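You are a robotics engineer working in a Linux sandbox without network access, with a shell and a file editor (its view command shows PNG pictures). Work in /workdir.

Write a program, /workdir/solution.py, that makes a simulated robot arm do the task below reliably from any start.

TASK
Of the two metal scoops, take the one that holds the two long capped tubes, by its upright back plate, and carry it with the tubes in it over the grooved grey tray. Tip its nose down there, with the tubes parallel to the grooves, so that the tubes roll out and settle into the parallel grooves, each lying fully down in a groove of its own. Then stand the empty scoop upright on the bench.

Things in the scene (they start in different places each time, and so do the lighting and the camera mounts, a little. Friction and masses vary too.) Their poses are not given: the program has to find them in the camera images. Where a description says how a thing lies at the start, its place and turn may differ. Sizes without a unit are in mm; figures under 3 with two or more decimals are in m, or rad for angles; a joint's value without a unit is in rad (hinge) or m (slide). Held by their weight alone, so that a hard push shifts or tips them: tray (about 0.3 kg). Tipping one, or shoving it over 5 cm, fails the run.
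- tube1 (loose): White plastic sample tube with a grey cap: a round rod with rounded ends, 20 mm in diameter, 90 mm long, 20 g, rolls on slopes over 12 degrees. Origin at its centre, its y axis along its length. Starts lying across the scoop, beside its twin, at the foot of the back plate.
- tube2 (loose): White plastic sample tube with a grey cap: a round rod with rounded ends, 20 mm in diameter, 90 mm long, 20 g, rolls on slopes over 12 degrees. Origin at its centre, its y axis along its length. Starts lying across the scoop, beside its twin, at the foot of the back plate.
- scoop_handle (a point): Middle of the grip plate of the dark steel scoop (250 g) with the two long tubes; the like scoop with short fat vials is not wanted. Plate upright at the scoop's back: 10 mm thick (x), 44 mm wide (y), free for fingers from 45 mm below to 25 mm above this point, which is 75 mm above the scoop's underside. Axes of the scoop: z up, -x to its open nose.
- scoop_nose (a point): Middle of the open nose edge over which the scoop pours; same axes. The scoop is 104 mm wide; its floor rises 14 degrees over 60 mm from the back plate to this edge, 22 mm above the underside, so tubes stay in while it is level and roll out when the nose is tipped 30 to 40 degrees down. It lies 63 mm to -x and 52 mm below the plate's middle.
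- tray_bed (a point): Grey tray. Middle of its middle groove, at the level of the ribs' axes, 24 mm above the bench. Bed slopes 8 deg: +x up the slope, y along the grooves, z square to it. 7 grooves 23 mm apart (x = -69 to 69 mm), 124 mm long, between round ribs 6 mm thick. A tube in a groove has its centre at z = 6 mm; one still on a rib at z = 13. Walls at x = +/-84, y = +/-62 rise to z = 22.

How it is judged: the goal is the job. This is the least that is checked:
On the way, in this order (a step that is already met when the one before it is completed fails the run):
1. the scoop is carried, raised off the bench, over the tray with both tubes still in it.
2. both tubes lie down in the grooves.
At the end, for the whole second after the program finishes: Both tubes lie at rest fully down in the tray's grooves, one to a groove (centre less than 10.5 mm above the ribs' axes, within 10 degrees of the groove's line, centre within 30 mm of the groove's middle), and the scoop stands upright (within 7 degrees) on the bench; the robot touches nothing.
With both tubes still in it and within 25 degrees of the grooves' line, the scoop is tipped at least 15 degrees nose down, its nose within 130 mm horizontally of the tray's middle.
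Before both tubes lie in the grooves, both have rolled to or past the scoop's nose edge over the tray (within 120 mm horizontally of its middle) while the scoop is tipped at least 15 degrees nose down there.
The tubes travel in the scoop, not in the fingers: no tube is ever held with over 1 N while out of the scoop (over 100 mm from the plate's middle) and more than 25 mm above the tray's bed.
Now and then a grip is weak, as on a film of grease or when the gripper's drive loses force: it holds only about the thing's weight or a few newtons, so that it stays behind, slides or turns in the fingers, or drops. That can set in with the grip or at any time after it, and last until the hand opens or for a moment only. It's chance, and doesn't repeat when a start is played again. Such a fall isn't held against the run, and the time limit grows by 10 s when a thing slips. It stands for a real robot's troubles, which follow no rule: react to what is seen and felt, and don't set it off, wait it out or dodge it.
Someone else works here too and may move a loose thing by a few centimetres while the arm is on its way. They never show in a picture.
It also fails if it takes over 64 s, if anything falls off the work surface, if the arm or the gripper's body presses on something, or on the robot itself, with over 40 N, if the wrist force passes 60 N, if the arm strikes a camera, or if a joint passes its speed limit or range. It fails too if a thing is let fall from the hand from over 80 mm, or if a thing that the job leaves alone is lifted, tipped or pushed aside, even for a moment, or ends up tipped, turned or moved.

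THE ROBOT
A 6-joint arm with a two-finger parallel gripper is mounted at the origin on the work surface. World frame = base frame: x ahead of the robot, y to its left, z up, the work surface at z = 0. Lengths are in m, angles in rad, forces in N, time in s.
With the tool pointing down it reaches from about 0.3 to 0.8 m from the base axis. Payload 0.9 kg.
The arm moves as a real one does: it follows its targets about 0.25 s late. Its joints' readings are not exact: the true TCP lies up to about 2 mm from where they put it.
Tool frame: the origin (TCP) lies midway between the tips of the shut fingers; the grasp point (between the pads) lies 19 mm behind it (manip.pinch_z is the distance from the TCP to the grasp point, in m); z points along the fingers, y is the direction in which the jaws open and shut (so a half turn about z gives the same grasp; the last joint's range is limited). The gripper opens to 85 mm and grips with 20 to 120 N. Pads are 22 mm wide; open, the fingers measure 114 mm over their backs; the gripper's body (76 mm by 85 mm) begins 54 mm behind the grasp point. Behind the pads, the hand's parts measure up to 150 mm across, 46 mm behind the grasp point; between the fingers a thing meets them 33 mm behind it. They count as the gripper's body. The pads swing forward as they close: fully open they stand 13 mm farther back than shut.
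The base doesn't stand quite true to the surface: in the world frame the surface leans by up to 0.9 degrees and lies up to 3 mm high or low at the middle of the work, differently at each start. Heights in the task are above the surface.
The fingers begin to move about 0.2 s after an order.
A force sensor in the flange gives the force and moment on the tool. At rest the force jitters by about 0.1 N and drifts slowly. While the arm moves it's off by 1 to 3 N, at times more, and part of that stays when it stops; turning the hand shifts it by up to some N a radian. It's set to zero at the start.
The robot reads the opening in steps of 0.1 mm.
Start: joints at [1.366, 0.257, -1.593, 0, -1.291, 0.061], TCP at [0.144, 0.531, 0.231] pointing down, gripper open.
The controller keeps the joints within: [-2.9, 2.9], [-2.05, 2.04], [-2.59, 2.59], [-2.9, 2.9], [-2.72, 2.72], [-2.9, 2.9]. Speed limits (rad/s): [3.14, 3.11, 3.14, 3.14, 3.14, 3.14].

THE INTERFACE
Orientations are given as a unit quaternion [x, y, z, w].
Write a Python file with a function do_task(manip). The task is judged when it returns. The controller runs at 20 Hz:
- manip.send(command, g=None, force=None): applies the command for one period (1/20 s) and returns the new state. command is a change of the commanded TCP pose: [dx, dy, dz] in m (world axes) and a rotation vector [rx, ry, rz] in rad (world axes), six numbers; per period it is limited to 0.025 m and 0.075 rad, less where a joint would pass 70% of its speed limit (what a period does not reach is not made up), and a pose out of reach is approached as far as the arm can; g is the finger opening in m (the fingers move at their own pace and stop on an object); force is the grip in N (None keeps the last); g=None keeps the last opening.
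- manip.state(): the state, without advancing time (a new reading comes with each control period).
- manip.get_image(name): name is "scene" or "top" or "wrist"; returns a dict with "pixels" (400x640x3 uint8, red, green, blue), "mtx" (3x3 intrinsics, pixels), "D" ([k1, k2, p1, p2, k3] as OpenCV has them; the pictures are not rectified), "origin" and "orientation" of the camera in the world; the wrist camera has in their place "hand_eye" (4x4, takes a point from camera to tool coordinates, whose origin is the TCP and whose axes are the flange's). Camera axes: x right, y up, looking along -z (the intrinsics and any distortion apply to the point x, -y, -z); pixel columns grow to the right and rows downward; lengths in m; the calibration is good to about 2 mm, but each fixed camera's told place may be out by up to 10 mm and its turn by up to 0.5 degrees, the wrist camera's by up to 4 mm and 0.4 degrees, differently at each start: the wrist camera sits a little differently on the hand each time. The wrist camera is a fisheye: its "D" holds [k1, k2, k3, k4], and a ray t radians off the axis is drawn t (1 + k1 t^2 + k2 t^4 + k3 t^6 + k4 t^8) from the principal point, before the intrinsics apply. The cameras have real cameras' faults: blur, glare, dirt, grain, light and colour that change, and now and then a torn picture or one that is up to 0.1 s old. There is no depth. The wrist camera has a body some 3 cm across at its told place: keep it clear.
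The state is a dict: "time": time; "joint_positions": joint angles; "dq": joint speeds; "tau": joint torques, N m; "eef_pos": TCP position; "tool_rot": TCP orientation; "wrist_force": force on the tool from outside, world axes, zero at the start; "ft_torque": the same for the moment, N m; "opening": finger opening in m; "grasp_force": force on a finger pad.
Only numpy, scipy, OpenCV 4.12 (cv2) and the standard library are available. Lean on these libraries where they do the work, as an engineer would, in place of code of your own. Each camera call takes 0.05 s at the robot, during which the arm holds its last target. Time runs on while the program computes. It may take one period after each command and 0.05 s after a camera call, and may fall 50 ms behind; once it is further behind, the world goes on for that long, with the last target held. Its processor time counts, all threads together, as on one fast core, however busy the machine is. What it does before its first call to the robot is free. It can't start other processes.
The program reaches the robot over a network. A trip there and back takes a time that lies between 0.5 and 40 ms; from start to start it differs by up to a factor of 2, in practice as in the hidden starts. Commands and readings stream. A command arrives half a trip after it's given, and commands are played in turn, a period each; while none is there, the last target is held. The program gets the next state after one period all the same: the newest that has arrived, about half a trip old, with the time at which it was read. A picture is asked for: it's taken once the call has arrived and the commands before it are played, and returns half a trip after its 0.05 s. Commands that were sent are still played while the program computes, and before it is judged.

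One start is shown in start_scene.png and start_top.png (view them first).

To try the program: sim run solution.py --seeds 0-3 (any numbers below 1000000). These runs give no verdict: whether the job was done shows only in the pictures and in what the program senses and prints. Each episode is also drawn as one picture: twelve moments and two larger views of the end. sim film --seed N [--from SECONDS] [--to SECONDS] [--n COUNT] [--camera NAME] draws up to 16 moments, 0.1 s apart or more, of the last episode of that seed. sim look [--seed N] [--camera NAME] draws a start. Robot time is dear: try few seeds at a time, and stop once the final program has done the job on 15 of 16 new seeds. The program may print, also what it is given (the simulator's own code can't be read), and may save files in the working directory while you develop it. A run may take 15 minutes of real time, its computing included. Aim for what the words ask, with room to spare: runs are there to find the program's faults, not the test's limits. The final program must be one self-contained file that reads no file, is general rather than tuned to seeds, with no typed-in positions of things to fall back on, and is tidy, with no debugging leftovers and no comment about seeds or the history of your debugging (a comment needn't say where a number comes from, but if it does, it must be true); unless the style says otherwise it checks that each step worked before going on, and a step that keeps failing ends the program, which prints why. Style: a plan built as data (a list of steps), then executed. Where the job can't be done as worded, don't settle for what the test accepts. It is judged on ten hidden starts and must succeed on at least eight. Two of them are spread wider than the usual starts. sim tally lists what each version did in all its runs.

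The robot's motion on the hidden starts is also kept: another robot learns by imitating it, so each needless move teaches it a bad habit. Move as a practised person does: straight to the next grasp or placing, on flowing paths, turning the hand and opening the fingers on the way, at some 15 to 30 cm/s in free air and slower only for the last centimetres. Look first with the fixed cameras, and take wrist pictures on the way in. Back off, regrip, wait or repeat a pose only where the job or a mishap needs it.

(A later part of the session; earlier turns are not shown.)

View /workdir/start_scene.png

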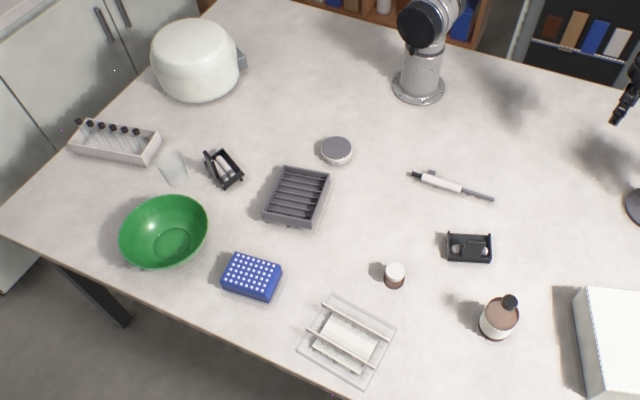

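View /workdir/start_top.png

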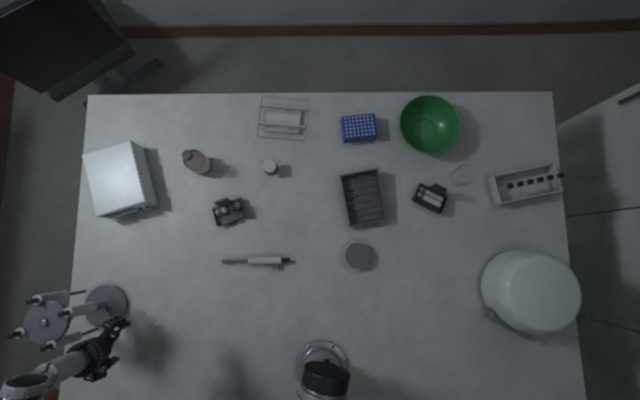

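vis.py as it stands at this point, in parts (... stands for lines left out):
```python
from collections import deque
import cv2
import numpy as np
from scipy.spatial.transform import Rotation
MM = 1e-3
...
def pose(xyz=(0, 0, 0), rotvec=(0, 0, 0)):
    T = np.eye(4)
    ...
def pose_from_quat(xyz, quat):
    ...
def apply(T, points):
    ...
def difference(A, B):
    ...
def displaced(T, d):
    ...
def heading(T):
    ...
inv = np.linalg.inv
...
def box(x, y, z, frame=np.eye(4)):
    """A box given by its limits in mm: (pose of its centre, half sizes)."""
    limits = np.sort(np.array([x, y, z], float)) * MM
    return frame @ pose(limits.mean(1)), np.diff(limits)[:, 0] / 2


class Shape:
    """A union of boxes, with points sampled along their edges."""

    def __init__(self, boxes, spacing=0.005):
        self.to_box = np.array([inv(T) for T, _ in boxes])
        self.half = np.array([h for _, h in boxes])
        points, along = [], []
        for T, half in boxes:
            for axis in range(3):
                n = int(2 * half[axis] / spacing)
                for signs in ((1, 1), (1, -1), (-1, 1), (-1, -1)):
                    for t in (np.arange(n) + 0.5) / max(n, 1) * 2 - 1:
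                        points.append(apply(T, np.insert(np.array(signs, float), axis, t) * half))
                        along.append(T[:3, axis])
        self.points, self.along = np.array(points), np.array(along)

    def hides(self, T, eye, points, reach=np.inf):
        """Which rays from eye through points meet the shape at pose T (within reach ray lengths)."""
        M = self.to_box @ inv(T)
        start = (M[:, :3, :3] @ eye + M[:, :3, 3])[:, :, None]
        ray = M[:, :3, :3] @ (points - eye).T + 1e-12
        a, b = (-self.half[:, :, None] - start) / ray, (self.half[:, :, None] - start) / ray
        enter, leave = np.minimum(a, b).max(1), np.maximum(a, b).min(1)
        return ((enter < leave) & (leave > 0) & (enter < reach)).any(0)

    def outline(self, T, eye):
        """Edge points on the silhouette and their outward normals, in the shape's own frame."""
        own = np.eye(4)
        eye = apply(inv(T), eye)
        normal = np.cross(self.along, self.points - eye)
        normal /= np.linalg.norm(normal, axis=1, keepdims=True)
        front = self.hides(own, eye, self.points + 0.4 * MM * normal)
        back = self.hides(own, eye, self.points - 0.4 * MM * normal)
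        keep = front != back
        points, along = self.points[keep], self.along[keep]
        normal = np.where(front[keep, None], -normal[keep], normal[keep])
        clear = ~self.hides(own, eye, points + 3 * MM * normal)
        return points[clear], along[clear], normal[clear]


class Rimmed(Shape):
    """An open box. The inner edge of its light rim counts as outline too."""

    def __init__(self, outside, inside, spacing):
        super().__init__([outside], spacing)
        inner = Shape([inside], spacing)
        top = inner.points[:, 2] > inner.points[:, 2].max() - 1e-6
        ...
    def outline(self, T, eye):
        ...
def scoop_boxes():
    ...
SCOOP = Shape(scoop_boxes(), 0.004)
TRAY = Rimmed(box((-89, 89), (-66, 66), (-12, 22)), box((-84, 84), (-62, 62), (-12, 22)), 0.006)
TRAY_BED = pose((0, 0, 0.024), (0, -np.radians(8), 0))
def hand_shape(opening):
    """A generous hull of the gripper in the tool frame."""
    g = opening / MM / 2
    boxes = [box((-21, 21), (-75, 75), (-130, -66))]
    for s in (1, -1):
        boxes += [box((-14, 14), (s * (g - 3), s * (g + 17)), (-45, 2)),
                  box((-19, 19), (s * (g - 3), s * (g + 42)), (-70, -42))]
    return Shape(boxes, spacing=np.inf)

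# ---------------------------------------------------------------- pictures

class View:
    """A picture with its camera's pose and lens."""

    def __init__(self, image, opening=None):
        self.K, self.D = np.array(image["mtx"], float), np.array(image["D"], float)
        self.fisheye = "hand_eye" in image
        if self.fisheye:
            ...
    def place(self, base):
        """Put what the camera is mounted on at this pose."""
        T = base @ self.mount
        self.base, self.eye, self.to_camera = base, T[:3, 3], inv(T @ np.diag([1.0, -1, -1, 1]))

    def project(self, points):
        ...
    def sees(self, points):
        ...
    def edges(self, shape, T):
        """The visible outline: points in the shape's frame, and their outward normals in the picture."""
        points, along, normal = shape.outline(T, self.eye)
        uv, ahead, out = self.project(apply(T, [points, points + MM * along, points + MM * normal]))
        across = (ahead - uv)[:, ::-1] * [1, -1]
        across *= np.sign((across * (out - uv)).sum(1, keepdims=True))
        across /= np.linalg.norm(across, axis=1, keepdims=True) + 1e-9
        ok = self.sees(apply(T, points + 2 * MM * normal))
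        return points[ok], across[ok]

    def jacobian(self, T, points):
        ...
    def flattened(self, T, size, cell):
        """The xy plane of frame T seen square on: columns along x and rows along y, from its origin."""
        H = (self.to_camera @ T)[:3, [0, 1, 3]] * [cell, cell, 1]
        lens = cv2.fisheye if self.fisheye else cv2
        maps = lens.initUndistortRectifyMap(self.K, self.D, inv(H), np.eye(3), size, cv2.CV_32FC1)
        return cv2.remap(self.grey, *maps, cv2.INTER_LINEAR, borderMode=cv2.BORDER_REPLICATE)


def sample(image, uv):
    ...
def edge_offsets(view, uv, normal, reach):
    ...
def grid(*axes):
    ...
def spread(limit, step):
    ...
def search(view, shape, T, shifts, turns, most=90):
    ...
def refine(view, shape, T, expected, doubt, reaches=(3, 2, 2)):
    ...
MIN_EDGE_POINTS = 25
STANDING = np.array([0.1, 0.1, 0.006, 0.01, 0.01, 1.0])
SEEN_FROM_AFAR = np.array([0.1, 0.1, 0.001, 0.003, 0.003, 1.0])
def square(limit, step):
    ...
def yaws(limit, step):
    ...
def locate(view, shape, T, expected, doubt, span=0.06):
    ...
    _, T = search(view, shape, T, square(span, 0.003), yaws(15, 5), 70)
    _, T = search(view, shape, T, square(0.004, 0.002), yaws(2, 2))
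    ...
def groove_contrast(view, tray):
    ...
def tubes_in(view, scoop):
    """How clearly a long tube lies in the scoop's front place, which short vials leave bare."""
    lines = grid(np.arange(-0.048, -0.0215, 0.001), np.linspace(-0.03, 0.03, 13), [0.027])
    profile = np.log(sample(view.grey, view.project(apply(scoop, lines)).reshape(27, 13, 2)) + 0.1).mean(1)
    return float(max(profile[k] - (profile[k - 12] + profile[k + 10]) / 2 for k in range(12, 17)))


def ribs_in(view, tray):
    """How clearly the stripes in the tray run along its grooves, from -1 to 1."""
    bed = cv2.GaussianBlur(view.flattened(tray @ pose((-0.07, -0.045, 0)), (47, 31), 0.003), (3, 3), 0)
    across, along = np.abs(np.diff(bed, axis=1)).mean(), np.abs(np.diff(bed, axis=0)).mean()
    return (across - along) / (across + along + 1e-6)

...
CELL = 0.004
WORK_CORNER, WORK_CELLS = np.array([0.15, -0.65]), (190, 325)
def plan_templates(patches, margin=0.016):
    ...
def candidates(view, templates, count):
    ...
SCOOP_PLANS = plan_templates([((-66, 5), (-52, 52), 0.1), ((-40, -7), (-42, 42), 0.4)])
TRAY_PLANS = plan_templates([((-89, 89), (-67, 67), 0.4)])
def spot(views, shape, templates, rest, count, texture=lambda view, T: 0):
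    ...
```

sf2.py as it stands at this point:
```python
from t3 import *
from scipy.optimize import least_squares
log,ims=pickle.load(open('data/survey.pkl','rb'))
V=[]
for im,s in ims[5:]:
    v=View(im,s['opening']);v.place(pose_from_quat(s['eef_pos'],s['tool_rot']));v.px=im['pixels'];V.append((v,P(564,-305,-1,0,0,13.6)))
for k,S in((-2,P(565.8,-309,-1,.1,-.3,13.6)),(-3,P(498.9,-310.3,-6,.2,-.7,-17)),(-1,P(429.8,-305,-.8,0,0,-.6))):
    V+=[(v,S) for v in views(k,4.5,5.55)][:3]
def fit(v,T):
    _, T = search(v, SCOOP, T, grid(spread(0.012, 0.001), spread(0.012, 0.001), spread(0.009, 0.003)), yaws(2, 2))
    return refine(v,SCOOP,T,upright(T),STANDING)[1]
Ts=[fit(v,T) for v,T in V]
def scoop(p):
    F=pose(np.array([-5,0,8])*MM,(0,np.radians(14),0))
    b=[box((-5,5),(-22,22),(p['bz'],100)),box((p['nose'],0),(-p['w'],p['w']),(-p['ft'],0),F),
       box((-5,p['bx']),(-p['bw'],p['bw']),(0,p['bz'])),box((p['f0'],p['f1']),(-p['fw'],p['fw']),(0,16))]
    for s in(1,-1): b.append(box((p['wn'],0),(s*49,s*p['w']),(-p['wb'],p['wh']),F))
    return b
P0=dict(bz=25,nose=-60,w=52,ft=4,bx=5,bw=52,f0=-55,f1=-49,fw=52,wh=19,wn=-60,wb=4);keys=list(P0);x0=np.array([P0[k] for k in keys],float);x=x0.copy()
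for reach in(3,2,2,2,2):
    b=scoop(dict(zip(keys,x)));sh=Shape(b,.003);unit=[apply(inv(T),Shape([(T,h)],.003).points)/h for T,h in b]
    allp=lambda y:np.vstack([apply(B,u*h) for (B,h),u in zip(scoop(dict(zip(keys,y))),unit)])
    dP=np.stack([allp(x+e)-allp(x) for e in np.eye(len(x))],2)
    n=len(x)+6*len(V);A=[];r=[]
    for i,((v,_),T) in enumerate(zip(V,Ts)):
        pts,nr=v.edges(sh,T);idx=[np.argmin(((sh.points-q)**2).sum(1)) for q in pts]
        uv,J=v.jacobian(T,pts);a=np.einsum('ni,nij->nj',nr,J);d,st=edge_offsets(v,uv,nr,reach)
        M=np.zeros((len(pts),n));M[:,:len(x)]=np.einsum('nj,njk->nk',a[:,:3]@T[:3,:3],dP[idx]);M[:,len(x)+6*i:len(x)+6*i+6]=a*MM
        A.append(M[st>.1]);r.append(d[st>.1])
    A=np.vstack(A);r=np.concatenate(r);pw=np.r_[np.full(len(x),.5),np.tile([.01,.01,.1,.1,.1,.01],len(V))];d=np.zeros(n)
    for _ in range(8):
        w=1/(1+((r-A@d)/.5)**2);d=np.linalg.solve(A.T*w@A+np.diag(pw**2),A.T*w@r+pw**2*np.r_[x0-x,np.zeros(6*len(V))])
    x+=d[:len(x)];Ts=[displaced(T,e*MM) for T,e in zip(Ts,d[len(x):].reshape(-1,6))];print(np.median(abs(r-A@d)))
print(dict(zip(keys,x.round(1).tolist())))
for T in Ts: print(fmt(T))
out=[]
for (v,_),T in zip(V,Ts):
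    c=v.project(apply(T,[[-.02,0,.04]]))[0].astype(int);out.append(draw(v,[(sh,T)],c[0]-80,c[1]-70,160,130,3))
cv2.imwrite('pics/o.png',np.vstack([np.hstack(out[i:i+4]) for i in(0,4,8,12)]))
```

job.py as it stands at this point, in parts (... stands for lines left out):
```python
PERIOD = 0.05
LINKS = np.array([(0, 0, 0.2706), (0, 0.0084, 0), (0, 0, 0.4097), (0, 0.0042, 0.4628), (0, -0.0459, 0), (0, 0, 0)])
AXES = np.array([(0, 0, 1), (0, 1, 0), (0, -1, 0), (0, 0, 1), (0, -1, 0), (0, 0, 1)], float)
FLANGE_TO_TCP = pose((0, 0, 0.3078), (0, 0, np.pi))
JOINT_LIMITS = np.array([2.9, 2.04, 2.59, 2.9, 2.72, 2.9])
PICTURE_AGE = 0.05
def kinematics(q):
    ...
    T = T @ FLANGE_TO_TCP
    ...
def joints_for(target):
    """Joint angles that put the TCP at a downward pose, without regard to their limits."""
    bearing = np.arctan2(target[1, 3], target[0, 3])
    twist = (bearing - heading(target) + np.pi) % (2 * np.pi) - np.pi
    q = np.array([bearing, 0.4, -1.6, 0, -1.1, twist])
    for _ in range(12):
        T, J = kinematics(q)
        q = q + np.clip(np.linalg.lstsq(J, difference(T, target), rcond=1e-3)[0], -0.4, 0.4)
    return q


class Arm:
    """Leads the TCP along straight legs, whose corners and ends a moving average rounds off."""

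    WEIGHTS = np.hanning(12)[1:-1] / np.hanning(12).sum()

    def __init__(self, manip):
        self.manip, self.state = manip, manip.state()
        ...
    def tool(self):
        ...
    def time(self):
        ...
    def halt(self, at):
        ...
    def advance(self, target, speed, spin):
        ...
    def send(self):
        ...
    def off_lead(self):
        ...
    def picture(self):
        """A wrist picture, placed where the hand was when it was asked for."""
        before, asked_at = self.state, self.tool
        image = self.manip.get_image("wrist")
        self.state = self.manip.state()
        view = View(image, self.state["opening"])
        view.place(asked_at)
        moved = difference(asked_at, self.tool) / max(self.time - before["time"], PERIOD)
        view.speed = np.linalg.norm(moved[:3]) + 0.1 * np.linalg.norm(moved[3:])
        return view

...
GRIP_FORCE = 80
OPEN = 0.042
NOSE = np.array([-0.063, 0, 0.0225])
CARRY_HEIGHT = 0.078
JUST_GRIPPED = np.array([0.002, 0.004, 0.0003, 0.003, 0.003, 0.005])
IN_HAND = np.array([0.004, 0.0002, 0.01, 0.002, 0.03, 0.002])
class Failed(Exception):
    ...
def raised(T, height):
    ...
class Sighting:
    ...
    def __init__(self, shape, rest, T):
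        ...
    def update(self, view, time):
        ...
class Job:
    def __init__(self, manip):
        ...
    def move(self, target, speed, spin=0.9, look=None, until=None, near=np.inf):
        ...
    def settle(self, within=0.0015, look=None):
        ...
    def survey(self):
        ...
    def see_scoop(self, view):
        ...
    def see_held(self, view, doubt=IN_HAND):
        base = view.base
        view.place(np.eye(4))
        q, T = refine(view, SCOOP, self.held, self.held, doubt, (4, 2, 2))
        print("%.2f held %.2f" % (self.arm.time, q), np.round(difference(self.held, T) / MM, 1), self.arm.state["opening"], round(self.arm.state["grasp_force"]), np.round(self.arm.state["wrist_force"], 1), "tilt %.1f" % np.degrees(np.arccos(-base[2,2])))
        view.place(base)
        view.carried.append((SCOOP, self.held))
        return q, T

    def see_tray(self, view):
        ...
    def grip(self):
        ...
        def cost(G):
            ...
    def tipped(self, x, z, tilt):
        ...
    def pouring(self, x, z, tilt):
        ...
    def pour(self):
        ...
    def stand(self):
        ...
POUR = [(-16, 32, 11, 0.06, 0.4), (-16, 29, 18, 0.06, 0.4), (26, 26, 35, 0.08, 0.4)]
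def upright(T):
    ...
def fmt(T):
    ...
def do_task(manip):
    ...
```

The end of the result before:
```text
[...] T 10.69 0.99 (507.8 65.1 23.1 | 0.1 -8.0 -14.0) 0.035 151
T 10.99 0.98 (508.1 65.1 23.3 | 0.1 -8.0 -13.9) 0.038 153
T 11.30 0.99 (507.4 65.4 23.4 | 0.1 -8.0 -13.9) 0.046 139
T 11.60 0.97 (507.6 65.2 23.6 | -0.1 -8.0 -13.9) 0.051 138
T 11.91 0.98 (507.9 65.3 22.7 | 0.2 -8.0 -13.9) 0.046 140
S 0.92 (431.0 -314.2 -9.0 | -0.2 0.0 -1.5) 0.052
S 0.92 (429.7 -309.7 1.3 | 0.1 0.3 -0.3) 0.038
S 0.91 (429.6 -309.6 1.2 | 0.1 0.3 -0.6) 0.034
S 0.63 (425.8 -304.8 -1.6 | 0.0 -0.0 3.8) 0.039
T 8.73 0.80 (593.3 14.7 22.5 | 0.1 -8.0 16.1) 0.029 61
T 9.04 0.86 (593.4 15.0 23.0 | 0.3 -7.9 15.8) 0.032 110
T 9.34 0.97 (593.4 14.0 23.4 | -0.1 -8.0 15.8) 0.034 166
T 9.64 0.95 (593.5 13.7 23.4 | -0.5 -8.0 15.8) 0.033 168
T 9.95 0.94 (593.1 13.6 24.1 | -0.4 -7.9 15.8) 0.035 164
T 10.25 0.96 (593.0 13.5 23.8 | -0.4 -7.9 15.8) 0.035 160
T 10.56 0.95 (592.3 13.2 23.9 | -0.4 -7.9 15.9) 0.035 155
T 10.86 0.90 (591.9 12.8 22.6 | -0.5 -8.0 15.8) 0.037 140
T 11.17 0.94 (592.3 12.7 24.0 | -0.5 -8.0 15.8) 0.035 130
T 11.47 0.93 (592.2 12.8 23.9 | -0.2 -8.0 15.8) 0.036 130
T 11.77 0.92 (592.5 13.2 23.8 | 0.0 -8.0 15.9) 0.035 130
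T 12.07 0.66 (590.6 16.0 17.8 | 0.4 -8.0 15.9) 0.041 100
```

```bash
cd /workdir; cat > src.py <<'E'
"""Pour two tubes from a scoop into the grooves of a tray, then stand the scoop on the bench.

The fixed cameras find the scoop and the tray. The wrist camera tracks both on the way in, by
fitting box models to the edges in its pictures. PLAN, at the end of the file, lists the steps.
"""
from collections import Counter, deque, namedtuple

import cv2
import numpy as np
from scipy.spatial.transform import Rotation

MM = 1e-3
inv, norm = np.linalg.inv, np.linalg.norm


class Failed(Exception):
    """A step did not work."""


class Bumped(Failed):
    """The wrist felt a contact, and the arm has stopped."""


class Slipped(Failed):
    """The scoop has moved in the fingers, or has left them."""


# ---------------------------------------------------------------- poses

def pose(xyz=(0, 0, 0), rotvec=(0, 0, 0)):
    T = np.eye(4)
    T[:3, :3] = cv2.Rodrigues(np.array(rotvec, float))[0]
    T[:3, 3] = xyz
    return T


def pose_from_quat(xyz, quat):
    return pose(xyz, Rotation.from_quat(quat).as_rotvec())


def apply(T, points):
    return np.asarray(points) @ T[:3, :3].T + T[:3, 3]


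def difference(A, B):
    """Shift and turn, in the common frame's axes, that take pose A to pose B."""
    turn = Rotation.from_matrix(B[:3, :3] @ A[:3, :3].T).as_rotvec()
    return np.r_[B[:3, 3] - A[:3, 3], turn]


def displaced(T, d):
    """Pose T after a shift and turn as difference() gives them."""
    out = pose(T[:3, 3] + d[:3], d[3:])
    out[:3, :3] = out[:3, :3] @ T[:3, :3]
    return out


def raised(T, height):
    return pose((0, 0, height)) @ T


def heading(T):
    return np.arctan2(T[1, 0], T[0, 0])


def lean(T):
    """Degrees by which the z axis is off the vertical."""
    return np.degrees(np.arccos(np.clip(T[2, 2], -1, 1)))


def level(T, height):
    return pose((T[0, 3], T[1, 3], height), (0, 0, heading(T)))


def apart(A, B):
    """Horizontal distance between two poses."""
    return norm(A[:2, 3] - B[:2, 3])


def grid(*axes):
    return np.stack(np.meshgrid(*axes, indexing="ij"), -1).reshape(-1, len(axes))


def spread(limit, step):
    n = int(round(limit / step))
    return np.arange(-n, n + 1) * step


def square(limit, step):
    return grid(spread(limit, step), spread(limit, step), [0])


def yaws(limit, step):
    return grid([0], [0], np.radians(spread(limit, step)))


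# ---------------------------------------------------------------- shapes

def box(x, y, z, frame=np.eye(4)):
    """A box given by its limits in mm: (pose of its centre, half sizes)."""
    limits = np.sort(np.array([x, y, z], float)) * MM
    return frame @ pose(limits.mean(1)), np.diff(limits)[:, 0] / 2


class Shape:
    """A union of boxes, with points sampled along their edges."""

    def __init__(self, boxes, spacing=np.inf):
        self.to_box = np.array([inv(T) for T, _ in boxes])
        self.half = np.array([half for _, half in boxes])
        points, along = [], []
        for T, half in boxes:
            for axis in range(3):
                n = int(2 * half[axis] / spacing)
                for t, *signs in grid(np.linspace(-1, 1, 2 * n + 1)[1::2], (1, -1), (1, -1)):
                    points.append(apply(T, np.insert(signs, axis, t) * half))
                    along.append(T[:3, axis])
        self.points, self.along = np.array(points), np.array(along)

    def hides(self, T, eye, points):
        """Which of the rays from eye through points meet the shape at pose T."""
        M, half = self.to_box @ inv(T), self.half[:, :, None]
        start = (M[:, :3, :3] @ eye + M[:, :3, 3])[:, :, None]
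        ray = M[:, :3, :3] @ (points - eye).T + 1e-12
        a, b = (-half - start) / ray, (half - start) / ray
        enter, leave = np.minimum(a, b).max(1), np.maximum(a, b).min(1)
        return ((enter < leave) & (leave > 0)).any(0)

    def outline(self, T, eye):
        """Points on the silhouette, their edges' directions and outward normals, in the shape's frame."""
        own, eye = np.eye(4), apply(inv(T), eye)
        normal = np.cross(self.along, self.points - eye)
        normal /= norm(normal, axis=1, keepdims=True) + 1e-12
        front = self.hides(own, eye, self.points + 0.4 * MM * normal)
        keep = front != self.hides(own, eye, self.points - 0.4 * MM * normal)
        points, along = self.points[keep], self.along[keep]
        normal = np.where(front[keep, None], -normal[keep], normal[keep])
        clear = ~self.hides(own, eye, points + 3 * MM * normal)
        return points[clear], along[clear], normal[clear]


class Rimmed(Shape):
    """An open box. The inner edge of its light rim counts as outline too."""

    def __init__(self, outside, inside, spacing):
        super().__init__([outside], spacing)
        inner = Shape([inside], spacing)
        top = inner.points[:, 2] > inner.points[:, 2].max() - 1e-6
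        points, along = inner.points[top], inner.along[top]
        self.rim = points, along, np.sign(points) * (1 - np.abs(along)) * [1, 1, 0]

    def outline(self, T, eye):
        return [np.vstack(pair) for pair in zip(super().outline(T, eye), self.rim)]


def hand_shape(opening):
    """What the gripper hides from the wrist camera, in the tool frame."""
    g = opening / MM / 2
    boxes = [box((-21, 21), (-75, 75), (-130, -66))]
    for s in (1, -1):
        boxes += [box((-14, 14), (s * (g - 3), s * (g + 17)), (-45, 2)),
                  box((-19, 19), (s * (g - 3), s * (g + 42)), (-70, -42))]
    return Shape(boxes)


# The scoop's origin is on its underside, below the middle of the plate.
SCOOP_FLOOR = pose((-0.005, 0, 0.008), (0, np.radians(14), 0))
SCOOP = Shape([box((-5, 5), (-22, 22), (24, 100)),                     # plate
               box((-5, 5), (-52, 52), (0, 24)),                       # back wall
               box((-56, -48), (-51, 51), (0, 16)),                    # foot
               box((-60.5, 0), (-52, 52), (-5, 0), SCOOP_FLOOR),       # floor
               box((-60.5, 0), (49, 52), (-5, 19), SCOOP_FLOOR),       # side walls
               box((-60.5, 0), (-52, -49), (-5, 19), SCOOP_FLOOR)], 0.004)
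NOSE = np.array([-0.063, 0, 0.0225])

# The tray's frame is that of its sloping bed.
TRAY_SLOPE = 8
TRAY_BED = pose((0, 0, 0.024), (0, -np.radians(TRAY_SLOPE), 0))
TRAY = Rimmed(box((-89, 89), (-66, 66), (-12, 22)), box((-84, 84), (-62, 62), (-12, 22)), 0.006)
GROOVES = spread(0.069, 0.023)

# ---------------------------------------------------------------- pictures

MIN_EDGE_POINTS = 40

# Standard deviations (shift, turn) that hold a fit to the pose that is expected.
SEEN_FROM_AFAR = np.array([0.1, 0.1, 0.001, 0.003, 0.003, 1.0])
STANDING = np.array([0.1, 0.1, 0.006, 0.01, 0.01, 1.0])
FALLEN = np.array([0.1, 0.1, 0.03, 0.2, 0.2, 1.0])
JUST_GRIPPED = np.array([0.01, 0.004, 0.0003, 0.003, 0.003, 0.005])
IN_HAND = np.array([0.004, 0.0002, 0.01, 0.002, 0.02, 0.002])


def sample(image, uv):
    return cv2.remap(image, np.asarray(uv, np.float32), None, cv2.INTER_LINEAR, borderMode=cv2.BORDER_REPLICATE)


class View:
    """A picture with its camera's pose and lens."""

    def __init__(self, image, opening=None):
        self.K, self.D = np.array(image["mtx"], float), np.array(image["D"], float)
        if "hand_eye" in image:
            self.lens, self.mount, blur, black = cv2.fisheye, np.array(image["hand_eye"]), 1.2, 0.5
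            self.carried = [(hand_shape(opening), np.eye(4))]
        else:
            self.lens, self.mount, blur, black = cv2, pose_from_quat(image["origin"], image["orientation"]), 0.7, 0.15
            self.carried = []
        self.place(np.eye(4))
        self.grey = cv2.cvtColor(image["pixels"], cv2.COLOR_RGB2GRAY).astype(np.float32)
        self.grey /= max(np.percentile(self.grey[::8, ::8], 75), 1.0)
        smooth = np.log(cv2.GaussianBlur(self.grey, (0, 0), blur) + black)
        gx, gy = cv2.Sobel(smooth, -1, 1, 0, scale=1 / 8), cv2.Sobel(smooth, -1, 0, 1, scale=1 / 8)
        size = cv2.magnitude(gx, gy) + 0.04
        self.slope = cv2.merge([gx / size, gy / size])

    def place(self, base, velocity=np.zeros(3)):
        """Put what the camera is mounted on at this pose."""
        T = base @ self.mount
        self.base, self.velocity = base, velocity
        self.eye, self.to_camera = T[:3, 3], inv(T @ np.diag([1.0, -1, -1, 1]))

    def project(self, points):
        p, zero = apply(self.to_camera, points).reshape(-1, 1, 3), np.zeros(3)
        return self.lens.projectPoints(p, zero, zero, self.K, self.D)[0].reshape(np.shape(points)[:-1] + (2,))

    def sees(self, points):
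        uv = self.project(points)
        ok = ((uv > 6) & (uv < np.array(self.grey.shape[::-1]) - 7)).all(1)
        ok &= apply(self.to_camera, points)[:, 2] > 0.4 * norm(points - self.eye, axis=1)
        for shape, T in self.carried:
            ok &= ~shape.hides(self.base @ T, self.eye, points)
        return ok

    def edges(self, shape, T):
        """The visible outline: points in the shape's frame, and their outward normals in the picture."""
        points, along, normal = shape.outline(T, self.eye)
        uv, ahead, out = self.project(apply(T, [points, points + MM * along, points + MM * normal]))
        across = (ahead - uv)[:, ::-1] * [1, -1]
        across *= np.sign((across * (out - uv)).sum(1, keepdims=True))
        across /= norm(across, axis=1, keepdims=True) + 1e-9
        ok = self.sees(apply(T, points + 2 * MM * normal))
        return points[ok], across[ok]

    def jacobian(self, T, points):
        """Pixels of a body's points, and their change with a shift and turn of the body."""
        world = apply(T, points)
        uv, *moved = self.project(world + np.vstack([np.zeros(3), MM * np.eye(3)])[:, None])
        shift = np.stack([(m - uv) / MM for m in moved], 2)
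        return uv, np.dstack([shift, np.cross((world - T[:3, 3])[:, None], shift)])

    def flattened(self, T, size, cell):
        """The xy plane of frame T seen square on: columns along x and rows along y, from its origin."""
        H = (self.to_camera @ T)[:3, [0, 1, 3]] * [cell, cell, 1]
        maps = self.lens.initUndistortRectifyMap(self.K, self.D, inv(H), np.eye(3), size, cv2.CV_32FC1)
        return cv2.remap(self.grey, *maps, cv2.INTER_LINEAR, borderMode=cv2.BORDER_REPLICATE)


def best_of(results):
    return max(results, key=lambda result: result[0])


def search(view, shape, T, shifts, turns, most=90):
    """The best of the given shifts and turns of pose T: (edge score, pose)."""
    results = [(-1.0, T)]
    for turn in turns:
        turned = displaced(T, np.r_[0, 0, 0, turn])
        points, normal = view.edges(shape, turned)
        if len(points) < MIN_EDGE_POINTS:
            continue
        pick = np.linspace(0, len(points) - 1, min(most, len(points))).astype(int)
        uv, J = view.jacobian(turned, points[pick])
        where = np.float32(shifts) @ np.float32(J[:, :, :3].reshape(-1, 3).T) + np.float32(uv.ravel())
        slope = sample(view.slope, where.reshape(len(shifts), -1, 2)).reshape(len(shifts), -1)
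        score = slope @ np.float32(normal[pick].ravel()) / len(pick)
        results.append((float(score.max()), displaced(T, np.r_[shifts[score.argmax()], turn])))
    return best_of(results)


def edge_offsets(view, uv, normal, reach):
    """Pixels along each normal to the best dark-to-light step within reach, and the step's height."""
    steps = spread(reach + 1, 0.5)
    line, side = uv[:, None] + steps[:, None] * normal[:, None], normal[:, None, ::-1] * [1, -1]
    profile = sum(sample(view.grey, line + k * side) for k in (-1, 0, 1)) / 3
    rise, at = profile[:, 3:] - profile[:, :-3], (steps[3:] + steps[:-3]) / 2
    best = np.argmax(rise * np.exp(-0.5 * (at / reach) ** 2), 1)
    near = np.maximum(rise, 0) ** 2 * (np.abs(at - at[best, None]) < 1.1)
    return (near @ at) / (near.sum(1) + 1e-9), rise[np.arange(len(uv)), best]


def refine(view, shape, T, expected, doubt, reaches=(2, 2)):
    """Fit the outline to the edges near it: (share of the outline that lies on an edge, pose)."""
    for reach in reaches:
        points, normal = view.edges(shape, T)
        if len(points) < MIN_EDGE_POINTS:
            return 0.0, T
        uv, J = view.jacobian(T, points)
        A = np.einsum("ni,nij->nj", normal, J)
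        offset, strength = edge_offsets(view, uv, normal, reach)
        pull, d = difference(T, expected) / doubt ** 2, np.zeros(6)
        for _ in range(4):
            weight = 0.5 * np.clip(strength / 0.15, 0, 1) ** 2 / (1 + ((offset - A @ d) / (0.3 * reach)) ** 2)
            d = np.linalg.solve(A.T * weight @ A + np.diag(doubt ** -2), A.T * weight @ offset + pull)
        T = displaced(T, d)
    return float(np.mean(np.exp(-0.5 * (offset - A @ d) ** 2) * np.clip(strength / 0.08, 0, 1))), T


def locate(view, shape, T, expected, doubt, span=0.06, turn=15):
    """Find a thing near pose T in a wrist picture: (fit, pose). Rims and shadows put false edges
    beside the true ones, so several distances are fitted and the best fit wins."""
    fits = [refine(view, shape, T, expected, doubt, (3, 2))]
    _, T = search(view, shape, T, square(span, 0.003), yaws(turn, 5), 70)
    _, T = search(view, shape, T, square(0.004, 0.002), yaws(2, 2))
    ray = view.eye - T[:3, 3]
    for rise in spread(0.01, 0.005):
        _, P = search(view, shape, pose(ray * rise / ray[2]) @ T, square(0.007, 0.001), np.zeros((1, 3)), 140)
        fits.append(refine(view, shape, P, expected, doubt))
    return refine(view, shape, best_of(fits)[1], expected, doubt, (2,))


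def locate_fallen(view, T):
    """Find the scoop below pose T, where it may lean or lie on something: (fit, pose)."""
    tilts = grid(np.radians(spread(24, 12)), np.radians([-32, -24, -16, -8, 0, 10, 20]), [0])
    trials = [search(view, SCOOP, level(T, 0.025 * (tilt != 0).any()) @ pose(rotvec=tilt),
                     square(0.1, 0.004), yaws(40, 8), 70) for tilt in tilts]
    trials.sort(key=lambda trial: -trial[0])
    fit, T = best_of(locate(view, SCOOP, P, P, FALLEN, 0.01, 5) for _, P in trials[:8])
    return refine(view, SCOOP, T, T, FALLEN, (3, 2, 2))


def tubes_in(view, scoop):
    """How clearly a long tube lies in the scoop's front place, which short vials leave bare."""
    lines = apply(scoop, grid(np.linspace(-0.048, -0.022, 27), np.linspace(-0.03, 0.03, 13), [0.027]))
    profile = np.log(sample(view.grey, view.project(lines).reshape(27, 13, 2)) + 0.1).mean(1)
    return float(max(profile[k] - (profile[k - 12] + profile[k + 10]) / 2 for k in range(12, 17)))


def ribs_in(view, tray):
    """How clearly the stripes in the tray run along its grooves, from -1 to 1."""
    bed = cv2.GaussianBlur(view.flattened(tray @ pose((-0.07, -0.045, 0)), (47, 31), 0.003), (3, 3), 0)
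    across, along = np.abs(np.diff(bed, axis=1)).mean(), np.abs(np.diff(bed, axis=0)).mean()
    return (across - along) / (across + along + 1e-6)


def two_grooves_filled(view, tray):
    """Whether two grooves, and only two, are white over a tube's width and most of its length."""
    across, along = spread(0.006, 0.001), spread(0.045, 0.003)
    whiteness = []
    for x in GROOVES:
        points = apply(tray, grid(x + across, along, [0.006]))
        grey = sample(view.grey, view.project(points)[None])[0] * view.sees(points)
        darkest = np.percentile(grey.reshape(len(across), -1), 10, axis=0)
        stretches = np.lib.stride_tricks.sliding_window_view(darkest, 17)
        whiteness.append(np.log(np.percentile(stretches, 15, axis=1).max() + 0.1))
    third, second, first = np.sort(whiteness)[-3:]
    print("grooves", np.round(whiteness, 2))  # DBG
    return second - third > max(0.15, first - second)


class Sighting:
    """The running estimate of where a thing stands, from wrist pictures taken on the move."""

    PICTURE_AGE = 0.04

    def __init__(self, shape, T, doubt=STANDING):
        self.shape, self.pose, self.expected, self.doubt = shape, T, T, doubt
        self.fits, self.seen_at = [], -np.inf

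    def update(self, view, time, **wider):
        fit, T = locate(view, self.shape, self.pose, self.expected, self.doubt, **wider)
        print("%.2f %s %.2f v%.2f" % (time, "scoop" if self.shape is SCOOP else "tray", fit, norm(view.velocity)), fmt(T), "tool", fmt(view.base))  # DBG
        change, speed = difference(self.pose, T), norm(view.velocity[:2])
        best = max([fit] + [f for f, _ in self.fits])
        if fit < 0.7 or (fit < best - 0.12 and norm(change[:2]) < 0.012):
            return False
        # A late picture shows the thing too far ahead along the hand's way.
        way = view.velocity[:2] / (speed + 1e-9)
        change[:2] -= way * np.clip(change[:2] @ way, 0, speed * self.PICTURE_AGE)
        self.fits.append((fit, T[2, 3]))
        self.pose = displaced(self.pose, change)
        self.pose[2, 3] = np.median([z for f, z in self.fits if f > best - 0.08] or [T[2, 3]])
        if speed < 0.12:
            self.seen_at = time
        return True


# ---------------------------------------------------------------- the first look

CELL, WORK_CORNER, WORK_CELLS, REACH = 0.004, (0.15, -0.65), (190, 325), (0.28, 0.82)
Find = namedtuple("Find", "score pose top_pose")


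def plan_kernels(patches, margin=16):
    """Matched filters for a thing on a light bench, seen from above at each heading.
    patches are (x limits, y limits, grey) in mm, the first of them the thing's outline."""
    (x0, x1), (_, y1), _ = patches[0]
    axis = spread(np.hypot(max(-x0, x1) + margin, y1 + margin) * MM, CELL)
    fine, size = (axis[:, None] + CELL * np.array([-1, 0, 1]) / 3).ravel() / MM, (len(axis), len(axis))
    kernels = []
    for turn in yaws(90, 10):
        x, y = np.moveaxis(np.dstack(np.meshgrid(fine, fine)) @ pose(rotvec=turn)[:2, :2], 2, 0)
        picture = np.ones(x.shape)
        for xs, ys, grey in patches:
            picture[(x > xs[0]) & (x < xs[1]) & (y > ys[0]) & (y < ys[1])] = grey
        mask = (x > x0 - margin) & (x < x1 + margin) & (np.abs(y) < y1 + margin)
        picture, mask = (cv2.resize(np.float32(a), size, interpolation=cv2.INTER_AREA) for a in (picture, mask))
        kernel = (picture - np.average(picture, weights=mask)) * mask
        kernels.append(kernel / np.abs(kernel).sum())
    return kernels


SCOOP_KERNELS = plan_kernels([((-66, 5), (-52, 52), 0.1), ((-40, -7), (-42, 42), 0.4)])
TRAY_KERNELS = plan_kernels([((-89, 89), (-66, 66), 0.4)])


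def likely_places(view, kernels, count):
    flat = np.log(view.flattened(pose((*WORK_CORNER, 0.025)), WORK_CELLS, CELL) + 0.1)
    likeness = np.max([cv2.filter2D(flat, -1, kernel) for kernel in kernels], axis=0)
    x, y = np.meshgrid(*(corner + CELL * np.arange(n) for corner, n in zip(WORK_CORNER, WORK_CELLS)))
    likeness[(np.hypot(x, y) < REACH[0]) | (np.hypot(x, y) > REACH[1])] = -np.inf
    for _ in range(count):
        at = np.unravel_index(likeness.argmax(), likeness.shape)
        likeness[np.hypot(x - x[at], y - y[at]) < 0.08] = -np.inf
        yield pose((x[at], y[at], 0))


def spot(views, shape, kernels, count, rest=np.eye(4), texture=lambda view, T: 0):
    """Things of this shape on the bench, their x axes pointing away from the robot, best first."""
    places, found, shifts = [], [], square(0.039, 0.003)
    for view in views:
        places += [T for T in likely_places(view, kernels, count) if all(apart(T, P) > 0.04 for P in places)]
    for T in places:
        trials = []
        for turn in yaws(81, 9):
            scores, poses = zip(*(search(view, shape, T @ rest, shifts, [turn], 60) for view in views))
            trials.append((np.mean(scores) + 0.3 * np.mean(list(map(texture, views, poses))), poses))
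        score, poses = best_of(trials)
        top, scene = (refine(view, shape, P, P, SEEN_FROM_AFAR)[1] for view, P in zip(views, poses))
        found.append(Find(score, displaced(top, difference(top, scene) / 2), top))
    found.sort(key=lambda find: -find.score)
    return [f for k, f in enumerate(found) if all(apart(f.pose, g.pose) > 0.06 for g in found[:k])]


# ---------------------------------------------------------------- the arm

PERIOD = 0.05
GRIP_FORCE = 40
LINKS = np.array([(0, 0, 0.2706), (0, 0.0084, 0), (0, 0, 0.4097), (0, 0.0042, 0.4628), (0, -0.0459, 0), (0, 0, 0)])
AXES = np.array([(0, 0, 1), (0, 1, 0), (0, -1, 0), (0, 0, 1), (0, -1, 0), (0, 0, 1)], float)
WRIST_TO_TCP = pose((0, 0, 0.3078), (0, 0, np.pi))
JOINT_LIMITS = np.array([2.9, 2.04, 2.59, 2.9, 2.72, 2.9])


def joint_step(q, target):
    """The change of the joint angles q that, to first order, brings the TCP to the target."""
    T, origins, axes = np.eye(4), [], []
    for link, axis, angle in zip(LINKS, AXES, q):
        T = T @ pose(link, axis * angle)
        origins.append(T[:3, 3])
        axes.append(T[:3, :3] @ axis)
    T = T @ WRIST_TO_TCP
    J = np.vstack([np.cross(axes, T[:3, 3] - np.array(origins)).T, np.transpose(axes)])
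    return np.linalg.lstsq(J, difference(T, target), rcond=1e-3)[0]


def joints_for(target):
    """Joint angles that put the TCP at a downward pose, without regard to their limits."""
    bearing = np.arctan2(target[1, 3], target[0, 3])
    q = np.array([bearing, 0.4, -1.6, 0, -1.1, (bearing - heading(target) + np.pi) % (2 * np.pi) - np.pi])
    for _ in range(10):
        q = q + np.clip(joint_step(q, target), -0.4, 0.4)
    return q


class Arm:
    """Leads the TCP along straight legs, whose corners and ends a moving average rounds off."""

    WEIGHTS = np.hanning(12)[1:-1] / np.hanning(12).sum()

    def __init__(self, manip):
        self.manip, self.state, self.opening = manip, manip.state(), None
        self.commanded, self.joints = self.tool, np.array(self.state["joint_positions"])
        self.forces = deque([self.state["wrist_force"]], maxlen=14)
        self.stop_at(self.tool)

    @property
    def tool(self):
        return pose_from_quat(self.state["eef_pos"], self.state["tool_rot"])

    @property
    def time(self):
        return self.state["time"]

    def stop_at(self, T):
        self.lead = T
        self.trail = deque([T] * len(self.WEIGHTS), maxlen=len(self.WEIGHTS))

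    def advance(self, target, speed, spin):
        """Move the leading pose on by one period. True once it is at the target."""
        d = difference(self.lead, target)
        periods = max(norm(d[:3]) / speed, norm(d[3:]) / spin) / PERIOD
        self.lead = displaced(self.lead, d / max(periods, 1))
        self.trail.append(self.lead)
        return periods <= 1

    def send(self):
        """Command one period, within the controller's limits so that all of it is played."""
        smooth = displaced(self.lead, self.WEIGHTS @ [difference(self.lead, T) for T in self.trail])
        d, dq = difference(self.commanded, smooth), joint_step(self.joints, smooth)
        excess = max(1, norm(d[:3]) / 0.0245, norm(d[3:]) / 0.073, np.abs(dq).max() / 0.09)
        joints = self.joints + dq / excess
        if (np.abs(joints) > JOINT_LIMITS - 0.01).any():
            self.stop_at(self.commanded)
            raise Failed("a joint would pass its limit")
        self.commanded, self.joints = displaced(self.commanded, d / excess), joints
        self.state = self.manip.send(d / excess, self.opening, GRIP_FORCE)
        self.forces.append(self.state["wrist_force"])

    def felt(self):
        """The wrist force over what it was shortly before, since the sensor's zero wanders."""
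        return self.forces[-1] - np.median(self.forces, axis=0)

    def behind(self):
        d = difference(self.tool, self.lead)
        return norm(d[:3]) + 0.08 * norm(d[3:])

    def picture(self):
        """A wrist picture, placed where the hand was when it was asked for."""
        asked_at, asked_when = self.tool, self.time
        image = self.manip.get_image("wrist")
        self.state = self.manip.state()
        view = View(image, self.state["opening"])
        view.place(asked_at, (self.tool - asked_at)[:3, 3] / max(self.time - asked_when, PERIOD))
        return view


# ---------------------------------------------------------------- the job

OPEN = 0.042            # finger opening around the plate
GRIP_HEIGHT = 0.073     # of the pads' middle above the scoop's underside
CARRY_HEIGHT = 0.075    # of the scoop's underside; clears the tray's high wall
BUMP, TOUCH = 14, 5     # N

# Scoop poses over the tray: the nose's x and z in the bed's frame (mm), and degrees nose down.
ABOVE, ENTERING, LOW = (-18, 76, 0), (-24, 56, 6), (-25, 33, 11)
# Drawing the nose back while the tubes roll off lays the second one behind the first.
TIPPED, POURED, STEEP = (-25, 30, 19), (26, 27, 31), (30, 27, 42)
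# The foot sweeps just above seated tubes, and so meets only one that rides high.
COMB_FROM, COMB_TO = (30, 35, 36), (-62, 35, 36)
LEAVING = (20, 72, 18)


class Job:
    def __init__(self, manip):
        self.manip, self.arm = manip, Arm(manip)
        self.scoops = []            # the scoops seen from afar, the likeliest to hold the tubes first
        self.scoop = self.tray = None
        self.held = None            # the scoop's pose in the tool frame, while it is gripped
        self.home = None            # where the scoop stood when it was first taken
        self.grip_as_taken, self.poured, self.set_down = True, False, False
        self.last_picture, self.odd_pictures = -np.inf, 0

    # -- moving

    def move(self, target, speed, spin=0.9, look=None, near=np.inf, until=None, patience=1.5, bump=BUMP):
        """Head for target(), which may change on the way. Within near of it, pass wrist pictures to
        look. At its end wait for until(), if given, and return whether that came true."""
        arm, deadline = self.arm, np.inf
        while True:
            shoot = look and arm.time - self.last_picture > 0.16 and apart(target(), arm.tool) < near
            for _ in range(2 if shoot else 1):      # a picture takes a period too
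                arrived = arm.advance(target(), speed, spin)
            arm.send()
            self.feel(bump)
            if shoot:
                view, self.last_picture = arm.picture(), arm.time
                look(view)
            if arrived:
                if until is None or until():
                    return True
                deadline = min(deadline, arm.time + patience)
            if arm.time > deadline:
                return False

    def stay(self, until, **how):
        at = self.arm.lead
        return self.move(lambda: at, 0.1, until=until, **how)

    def settle(self, within, **how):
        return self.stay(lambda: self.arm.behind() < within, **how)

    def feel(self, bump):
        arm = self.arm
        felt = arm.felt()
        if (felt[2] if bump == TOUCH else norm(felt)) > bump:
            arm.stop_at(arm.tool)
            raise Bumped("the wrist felt %.0f N" % norm(felt))
        if self.held is not None and arm.state["opening"] < 0.005:
            self.held = None
            arm.stop_at(arm.commanded)
            raise Slipped("the scoop has left the fingers")

    def in_line(self, target, sighting, within):
        """The hand is straight above its target, which a calm picture has just confirmed."""
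        return lambda: self.arm.time - sighting.seen_at < 0.45 and apart(self.arm.tool, target()) < within

    def holding(self, scoop):
        return lambda: scoop @ inv(self.held)

    def over_tray(self, x, z, tilt):
        return self.tray.pose @ pose((x * MM, 0, z * MM), (0, np.radians(TRAY_SLOPE - tilt), 0)) @ pose(-NOSE)

    def pouring(self, place):
        return lambda: self.over_tray(*place) @ inv(self.held)

    # -- watching

    def fit_held(self, view, doubt, shifts, turns):
        """The scoop in the tool frame: (fit, pose). It is searched for if it is not where it was."""
        placed = view.base, view.velocity
        view.place(np.eye(4))
        fit, T = refine(view, SCOOP, self.held, self.held, doubt, (3, 2))
        if fit < 0.7:
            _, P = search(view, SCOOP, self.held, shifts, turns)
            other, P = refine(view, SCOOP, P, P, doubt, (3, 2))
            if other > fit + 0.15:
                fit, T = other, P
        view.place(*placed)
        view.carried.append((SCOOP, T))
        return fit, T

    def watch_grip(self, view):
        shifts = grid(spread(0.02, 0.002), [0], np.arange(-0.004, 0.046, 0.002))
        fit, T = self.fit_held(view, IN_HAND, shifts, grid([0], np.radians(spread(16, 8)), [0]))
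        d = difference(self.held, T)
        print("%.2f held %.2f" % (self.arm.time, fit), np.round(d / MM, 1), self.arm.state["opening"], round(self.arm.state["grasp_force"]), np.round(self.arm.state["wrist_force"], 1), "tilt %.1f" % lean(view.base @ self.held))  # DBG
        moved = fit > 0.7 and (norm(d[:3]) > 0.008 or norm(d[3:]) > 0.08)
        self.odd_pictures = self.odd_pictures + 1 if moved else 0
        if self.odd_pictures >= 2 or (moved and fit > 0.85 and norm(d[:3]) > 0.014):
            self.held, self.odd_pictures, self.grip_as_taken = T, 0, False
            self.arm.stop_at(self.arm.commanded)
            raise Slipped("the scoop has moved %.0f mm in the fingers" % (norm(d[:3]) / MM))

    def watch_tray(self, view):
        self.watch_grip(view)
        if apart(view.base, self.tray.pose) < 0.16:
            self.tray.update(view, self.arm.time)

    def tubes_seated(self, pictures=2):
        for _ in range(pictures):
            view = self.arm.picture()
            self.watch_grip(view)
            if two_grooves_filled(view, refine(view, TRAY, self.tray.pose, self.tray.pose, STANDING / 5, (4, 2))[1]):
                return True
            self.settle(0.002)
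        return False

    # -- the steps

    def survey(self):
        views = [View(self.manip.get_image(name)) for name in ("top", "scene")]
        scoops = [find for find in spot(views, SCOOP, SCOOP_KERNELS, 4) if find.score > 0.5][:3]
        tray = spot(views, TRAY, TRAY_KERNELS, 2, TRAY_BED, ribs_in)[0]
        scoops = [find for find in scoops if apart(find.pose, tray.pose) > 0.09]
        if not scoops or tray.score < 0.42:
            raise Failed("the fixed cameras do not show both a scoop and the tray")
        self.scoops = sorted(scoops, key=lambda find: -find.score - tubes_in(views[0], find.top_pose))
        self.scoop, self.tray = Sighting(SCOOP, self.scoops.pop(0).pose), Sighting(TRAY, tray.pose)
        print("scoop", fmt(self.scoop.pose), "tray", fmt(self.tray.pose))  # DBG

    def choose_grasp(self):
        """Of the two grasps across the plate, the nearer one that leaves the last joint room to pour."""
        def cost(grasp):
            twists = [joints_for(T @ grasp)[5] for T in (self.scoop.pose, self.over_tray(*STEEP))]
            room = JOINT_LIMITS[5] - np.abs(twists).max()
            return abs(twists[0] - self.arm.joints[5]) + 30 * max(0.3 - room, 0)

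        at, down = (0, 0, GRIP_HEIGHT - self.manip.pinch_z), pose(rotvec=(np.pi, 0, 0))
        return min((pose(at, (0, 0, s * np.pi / 2)) @ down for s in (1, -1)), key=cost)

    def grip(self):
        arm, grasp, tubes = self.arm, self.choose_grasp(), []

        def above(height):
            return lambda: self.scoop.pose @ raised(grasp, height)

        def look(view):
            if self.scoop.update(view, arm.time):
                tubes.append(tubes_in(view, self.scoop.pose))

        arm.opening = OPEN
        # The hand has to turn the way the last joint's range allows, which may be the long way round.
        dq = joints_for(above(0.115)()) - arm.joints
        if abs(dq[0] - dq[5]) > 2:
            halfway = displaced(arm.lead, np.r_[(above(0.115)() - arm.lead)[:3, 3], 0, 0, dq[0] - dq[5]] / 2)
            self.move(lambda: halfway, 0.3, 1.0)
        self.move(above(0.115), 0.3, 1.0, look=look, near=0.15)
        if not self.move(above(0.06), 0.12, look=look, until=self.in_line(above(0.06), self.scoop, 0.007)):
            self.scoop.update(arm.picture(), arm.time, span=0.11, turn=45)
            raise Failed("the wrist camera has lost the scoop")
        print("tubes", np.round(tubes, 2))  # DBG
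        if not self.poured and np.median(tubes) < 0.1:
            if self.home is None and self.scoops:
                self.scoop = Sighting(SCOOP, self.scoops.pop(0).pose)
            raise Failed("this scoop does not hold the two long tubes")
        self.move(above(0), 0.1, look=look)
        self.settle(0.008)
        arm.opening = 0
        self.stay(lambda: arm.state["grasp_force"] > GRIP_FORCE / 2 and arm.state["opening"] < 0.012, bump=40)
        if not 0.007 < arm.state["opening"] < 0.012:
            raise Failed("the fingers have not closed on the plate")
        self.held = inv(grasp)
        self.held[:3, 3] = (inv(arm.tool) @ self.scoop.pose)[:3, 3]
        fit, T = self.fit_held(arm.picture(), JUST_GRIPPED, grid(spread(0.04, 0.001), spread(0.006, 0.001), [0]), np.zeros((1, 3)))
        print("gripped %.2f" % fit, np.round(difference(self.held, T) / MM, 1), np.round(difference(inv(grasp), self.held) / MM, 1))  # DBG
        if fit > 0.6 and abs(T[0, 3] - self.held[0, 3]) > 0.008:
            self.held = None
            raise Failed("the plate is off the middle of the pads")
        if fit > 0.6:
            self.held[1, 3] = T[1, 3]       # closing has centred the plate between the pads
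        self.grip_as_taken, self.set_down, self.odd_pictures = self.home is None, False, 0
        if self.home is None:
            self.home = arm.tool @ self.held
        arm.forces.clear()

    def lift(self):
        scoop = self.arm.lead @ self.held
        if scoop[2, 3] < CARRY_HEIGHT - 0.005:
            self.move(self.holding(level(scoop, CARRY_HEIGHT)), 0.18, 0.5, look=self.watch_grip, bump=25)

    def carry(self):
        self.lift()
        self.move(self.pouring(ABOVE), 0.24, look=self.watch_tray)
        entering = self.pouring(ENTERING)
        if not self.move(entering, 0.06, 0.4, look=self.watch_tray, until=self.in_line(entering, self.tray, 0.006)):
            view = self.arm.picture()
            self.watch_grip(view)
            self.tray.update(view, self.arm.time, span=0.11, turn=45)
            raise Failed("the wrist camera has lost the tray")

    def pour(self):
        if not self.poured:
            self.move(self.pouring(LOW), 0.06, 0.4, look=self.watch_tray)
            self.move(self.pouring(TIPPED), 0.06, 0.4, look=self.watch_grip)
            self.poured = True
        else:
            self.move(self.pouring(COMB_FROM), 0.06, 0.4, look=self.watch_grip)
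        self.move(self.pouring(POURED), 0.1, 0.4)
        self.settle(0.005)

    def seat(self):
        """Check the tubes. If need be tip further, for one that has stuck, and comb the tray."""
        for remedy in ([STEEP], [COMB_FROM, COMB_TO, COMB_FROM], [COMB_FROM, COMB_TO, COMB_FROM]):
            if self.tubes_seated():
                return
            print("not seated", remedy)  # DBG
            for place in remedy:
                self.move(self.pouring(place), 0.07, 0.4, look=self.watch_grip)
            self.settle(0.002)
        if not self.tubes_seated():
            raise Failed("the tubes do not both lie in grooves")

    def stand(self):
        arm = self.arm
        if apart(arm.lead @ self.held, self.tray.pose) < 0.1:
            self.move(self.pouring(LEAVING), 0.15, 0.8, look=self.watch_grip)
        if apart(arm.lead @ self.held, self.home) > 0.02:
            self.move(self.holding(raised(self.home, CARRY_HEIGHT)), 0.28, look=self.watch_grip)
        try:
            self.move(self.holding(raised(self.home, 0.012)), 0.16, look=self.watch_grip)
            if self.grip_as_taken:
                self.move(self.holding(self.home), 0.04)
                self.settle(0.001, bump=TOUCH)
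            else:
                self.settle(0.003)
                self.move(self.holding(raised(self.home, -0.012)), 0.015, until=lambda: False, patience=0.5, bump=TOUCH)
        except Bumped:
            pass
        print("down", np.round(difference(self.home, arm.tool @ self.held) / MM, 1), np.round(arm.state["wrist_force"], 1))  # DBG
        if (arm.tool @ self.held)[2, 3] > self.home[2, 3] + 0.02:
            raise Failed("the scoop has met something above the bench")
        self.scoop, self.held, self.set_down = Sighting(SCOOP, self.home), None, True

    def open_hand(self):
        self.held, self.arm.opening = None, OPEN
        if not self.stay(lambda: self.arm.state["opening"] > 0.024, bump=np.inf):
            raise Failed("the fingers do not open")
        self.arm.forces.clear()

    def back_off(self, height=0.07):
        clear = self.arm.lead @ pose((0, 0, -height))
        self.move(lambda: clear, 0.2, bump=40)

    def withdraw(self):
        self.open_hand()
        self.back_off()
        self.settle(0.01)
        if not any(self.scoop.update(self.arm.picture(), self.arm.time) for _ in range(3)):
            raise Slipped("the scoop does not stand where it was put")

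    def find_fallen(self):
        arm, last = self.arm, self.arm.tool @ inv(self.choose_grasp())
        self.open_hand()
        self.back_off(0.05)
        overhead = pose((*arm.lead[:2, 3], 0.19), (0, 0, heading(arm.lead))) @ pose(rotvec=(np.pi, 0, 0))
        overhead = overhead @ pose((-0.03, 0, 0))
        self.move(lambda: overhead, 0.2)
        self.settle(0.002)
        fit, T = locate_fallen(arm.picture(), last)
        print("fallen %.2f" % fit, fmt(T))  # DBG
        if fit < 0.7:
            raise Failed("the fallen scoop is not to be seen on its feet")
        self.scoop = Sighting(SCOOP, T, FALLEN)
        self.set_down = lean(T) < 4 and abs(T[2, 3] - self.home[2, 3]) < 0.012

E
echo
```

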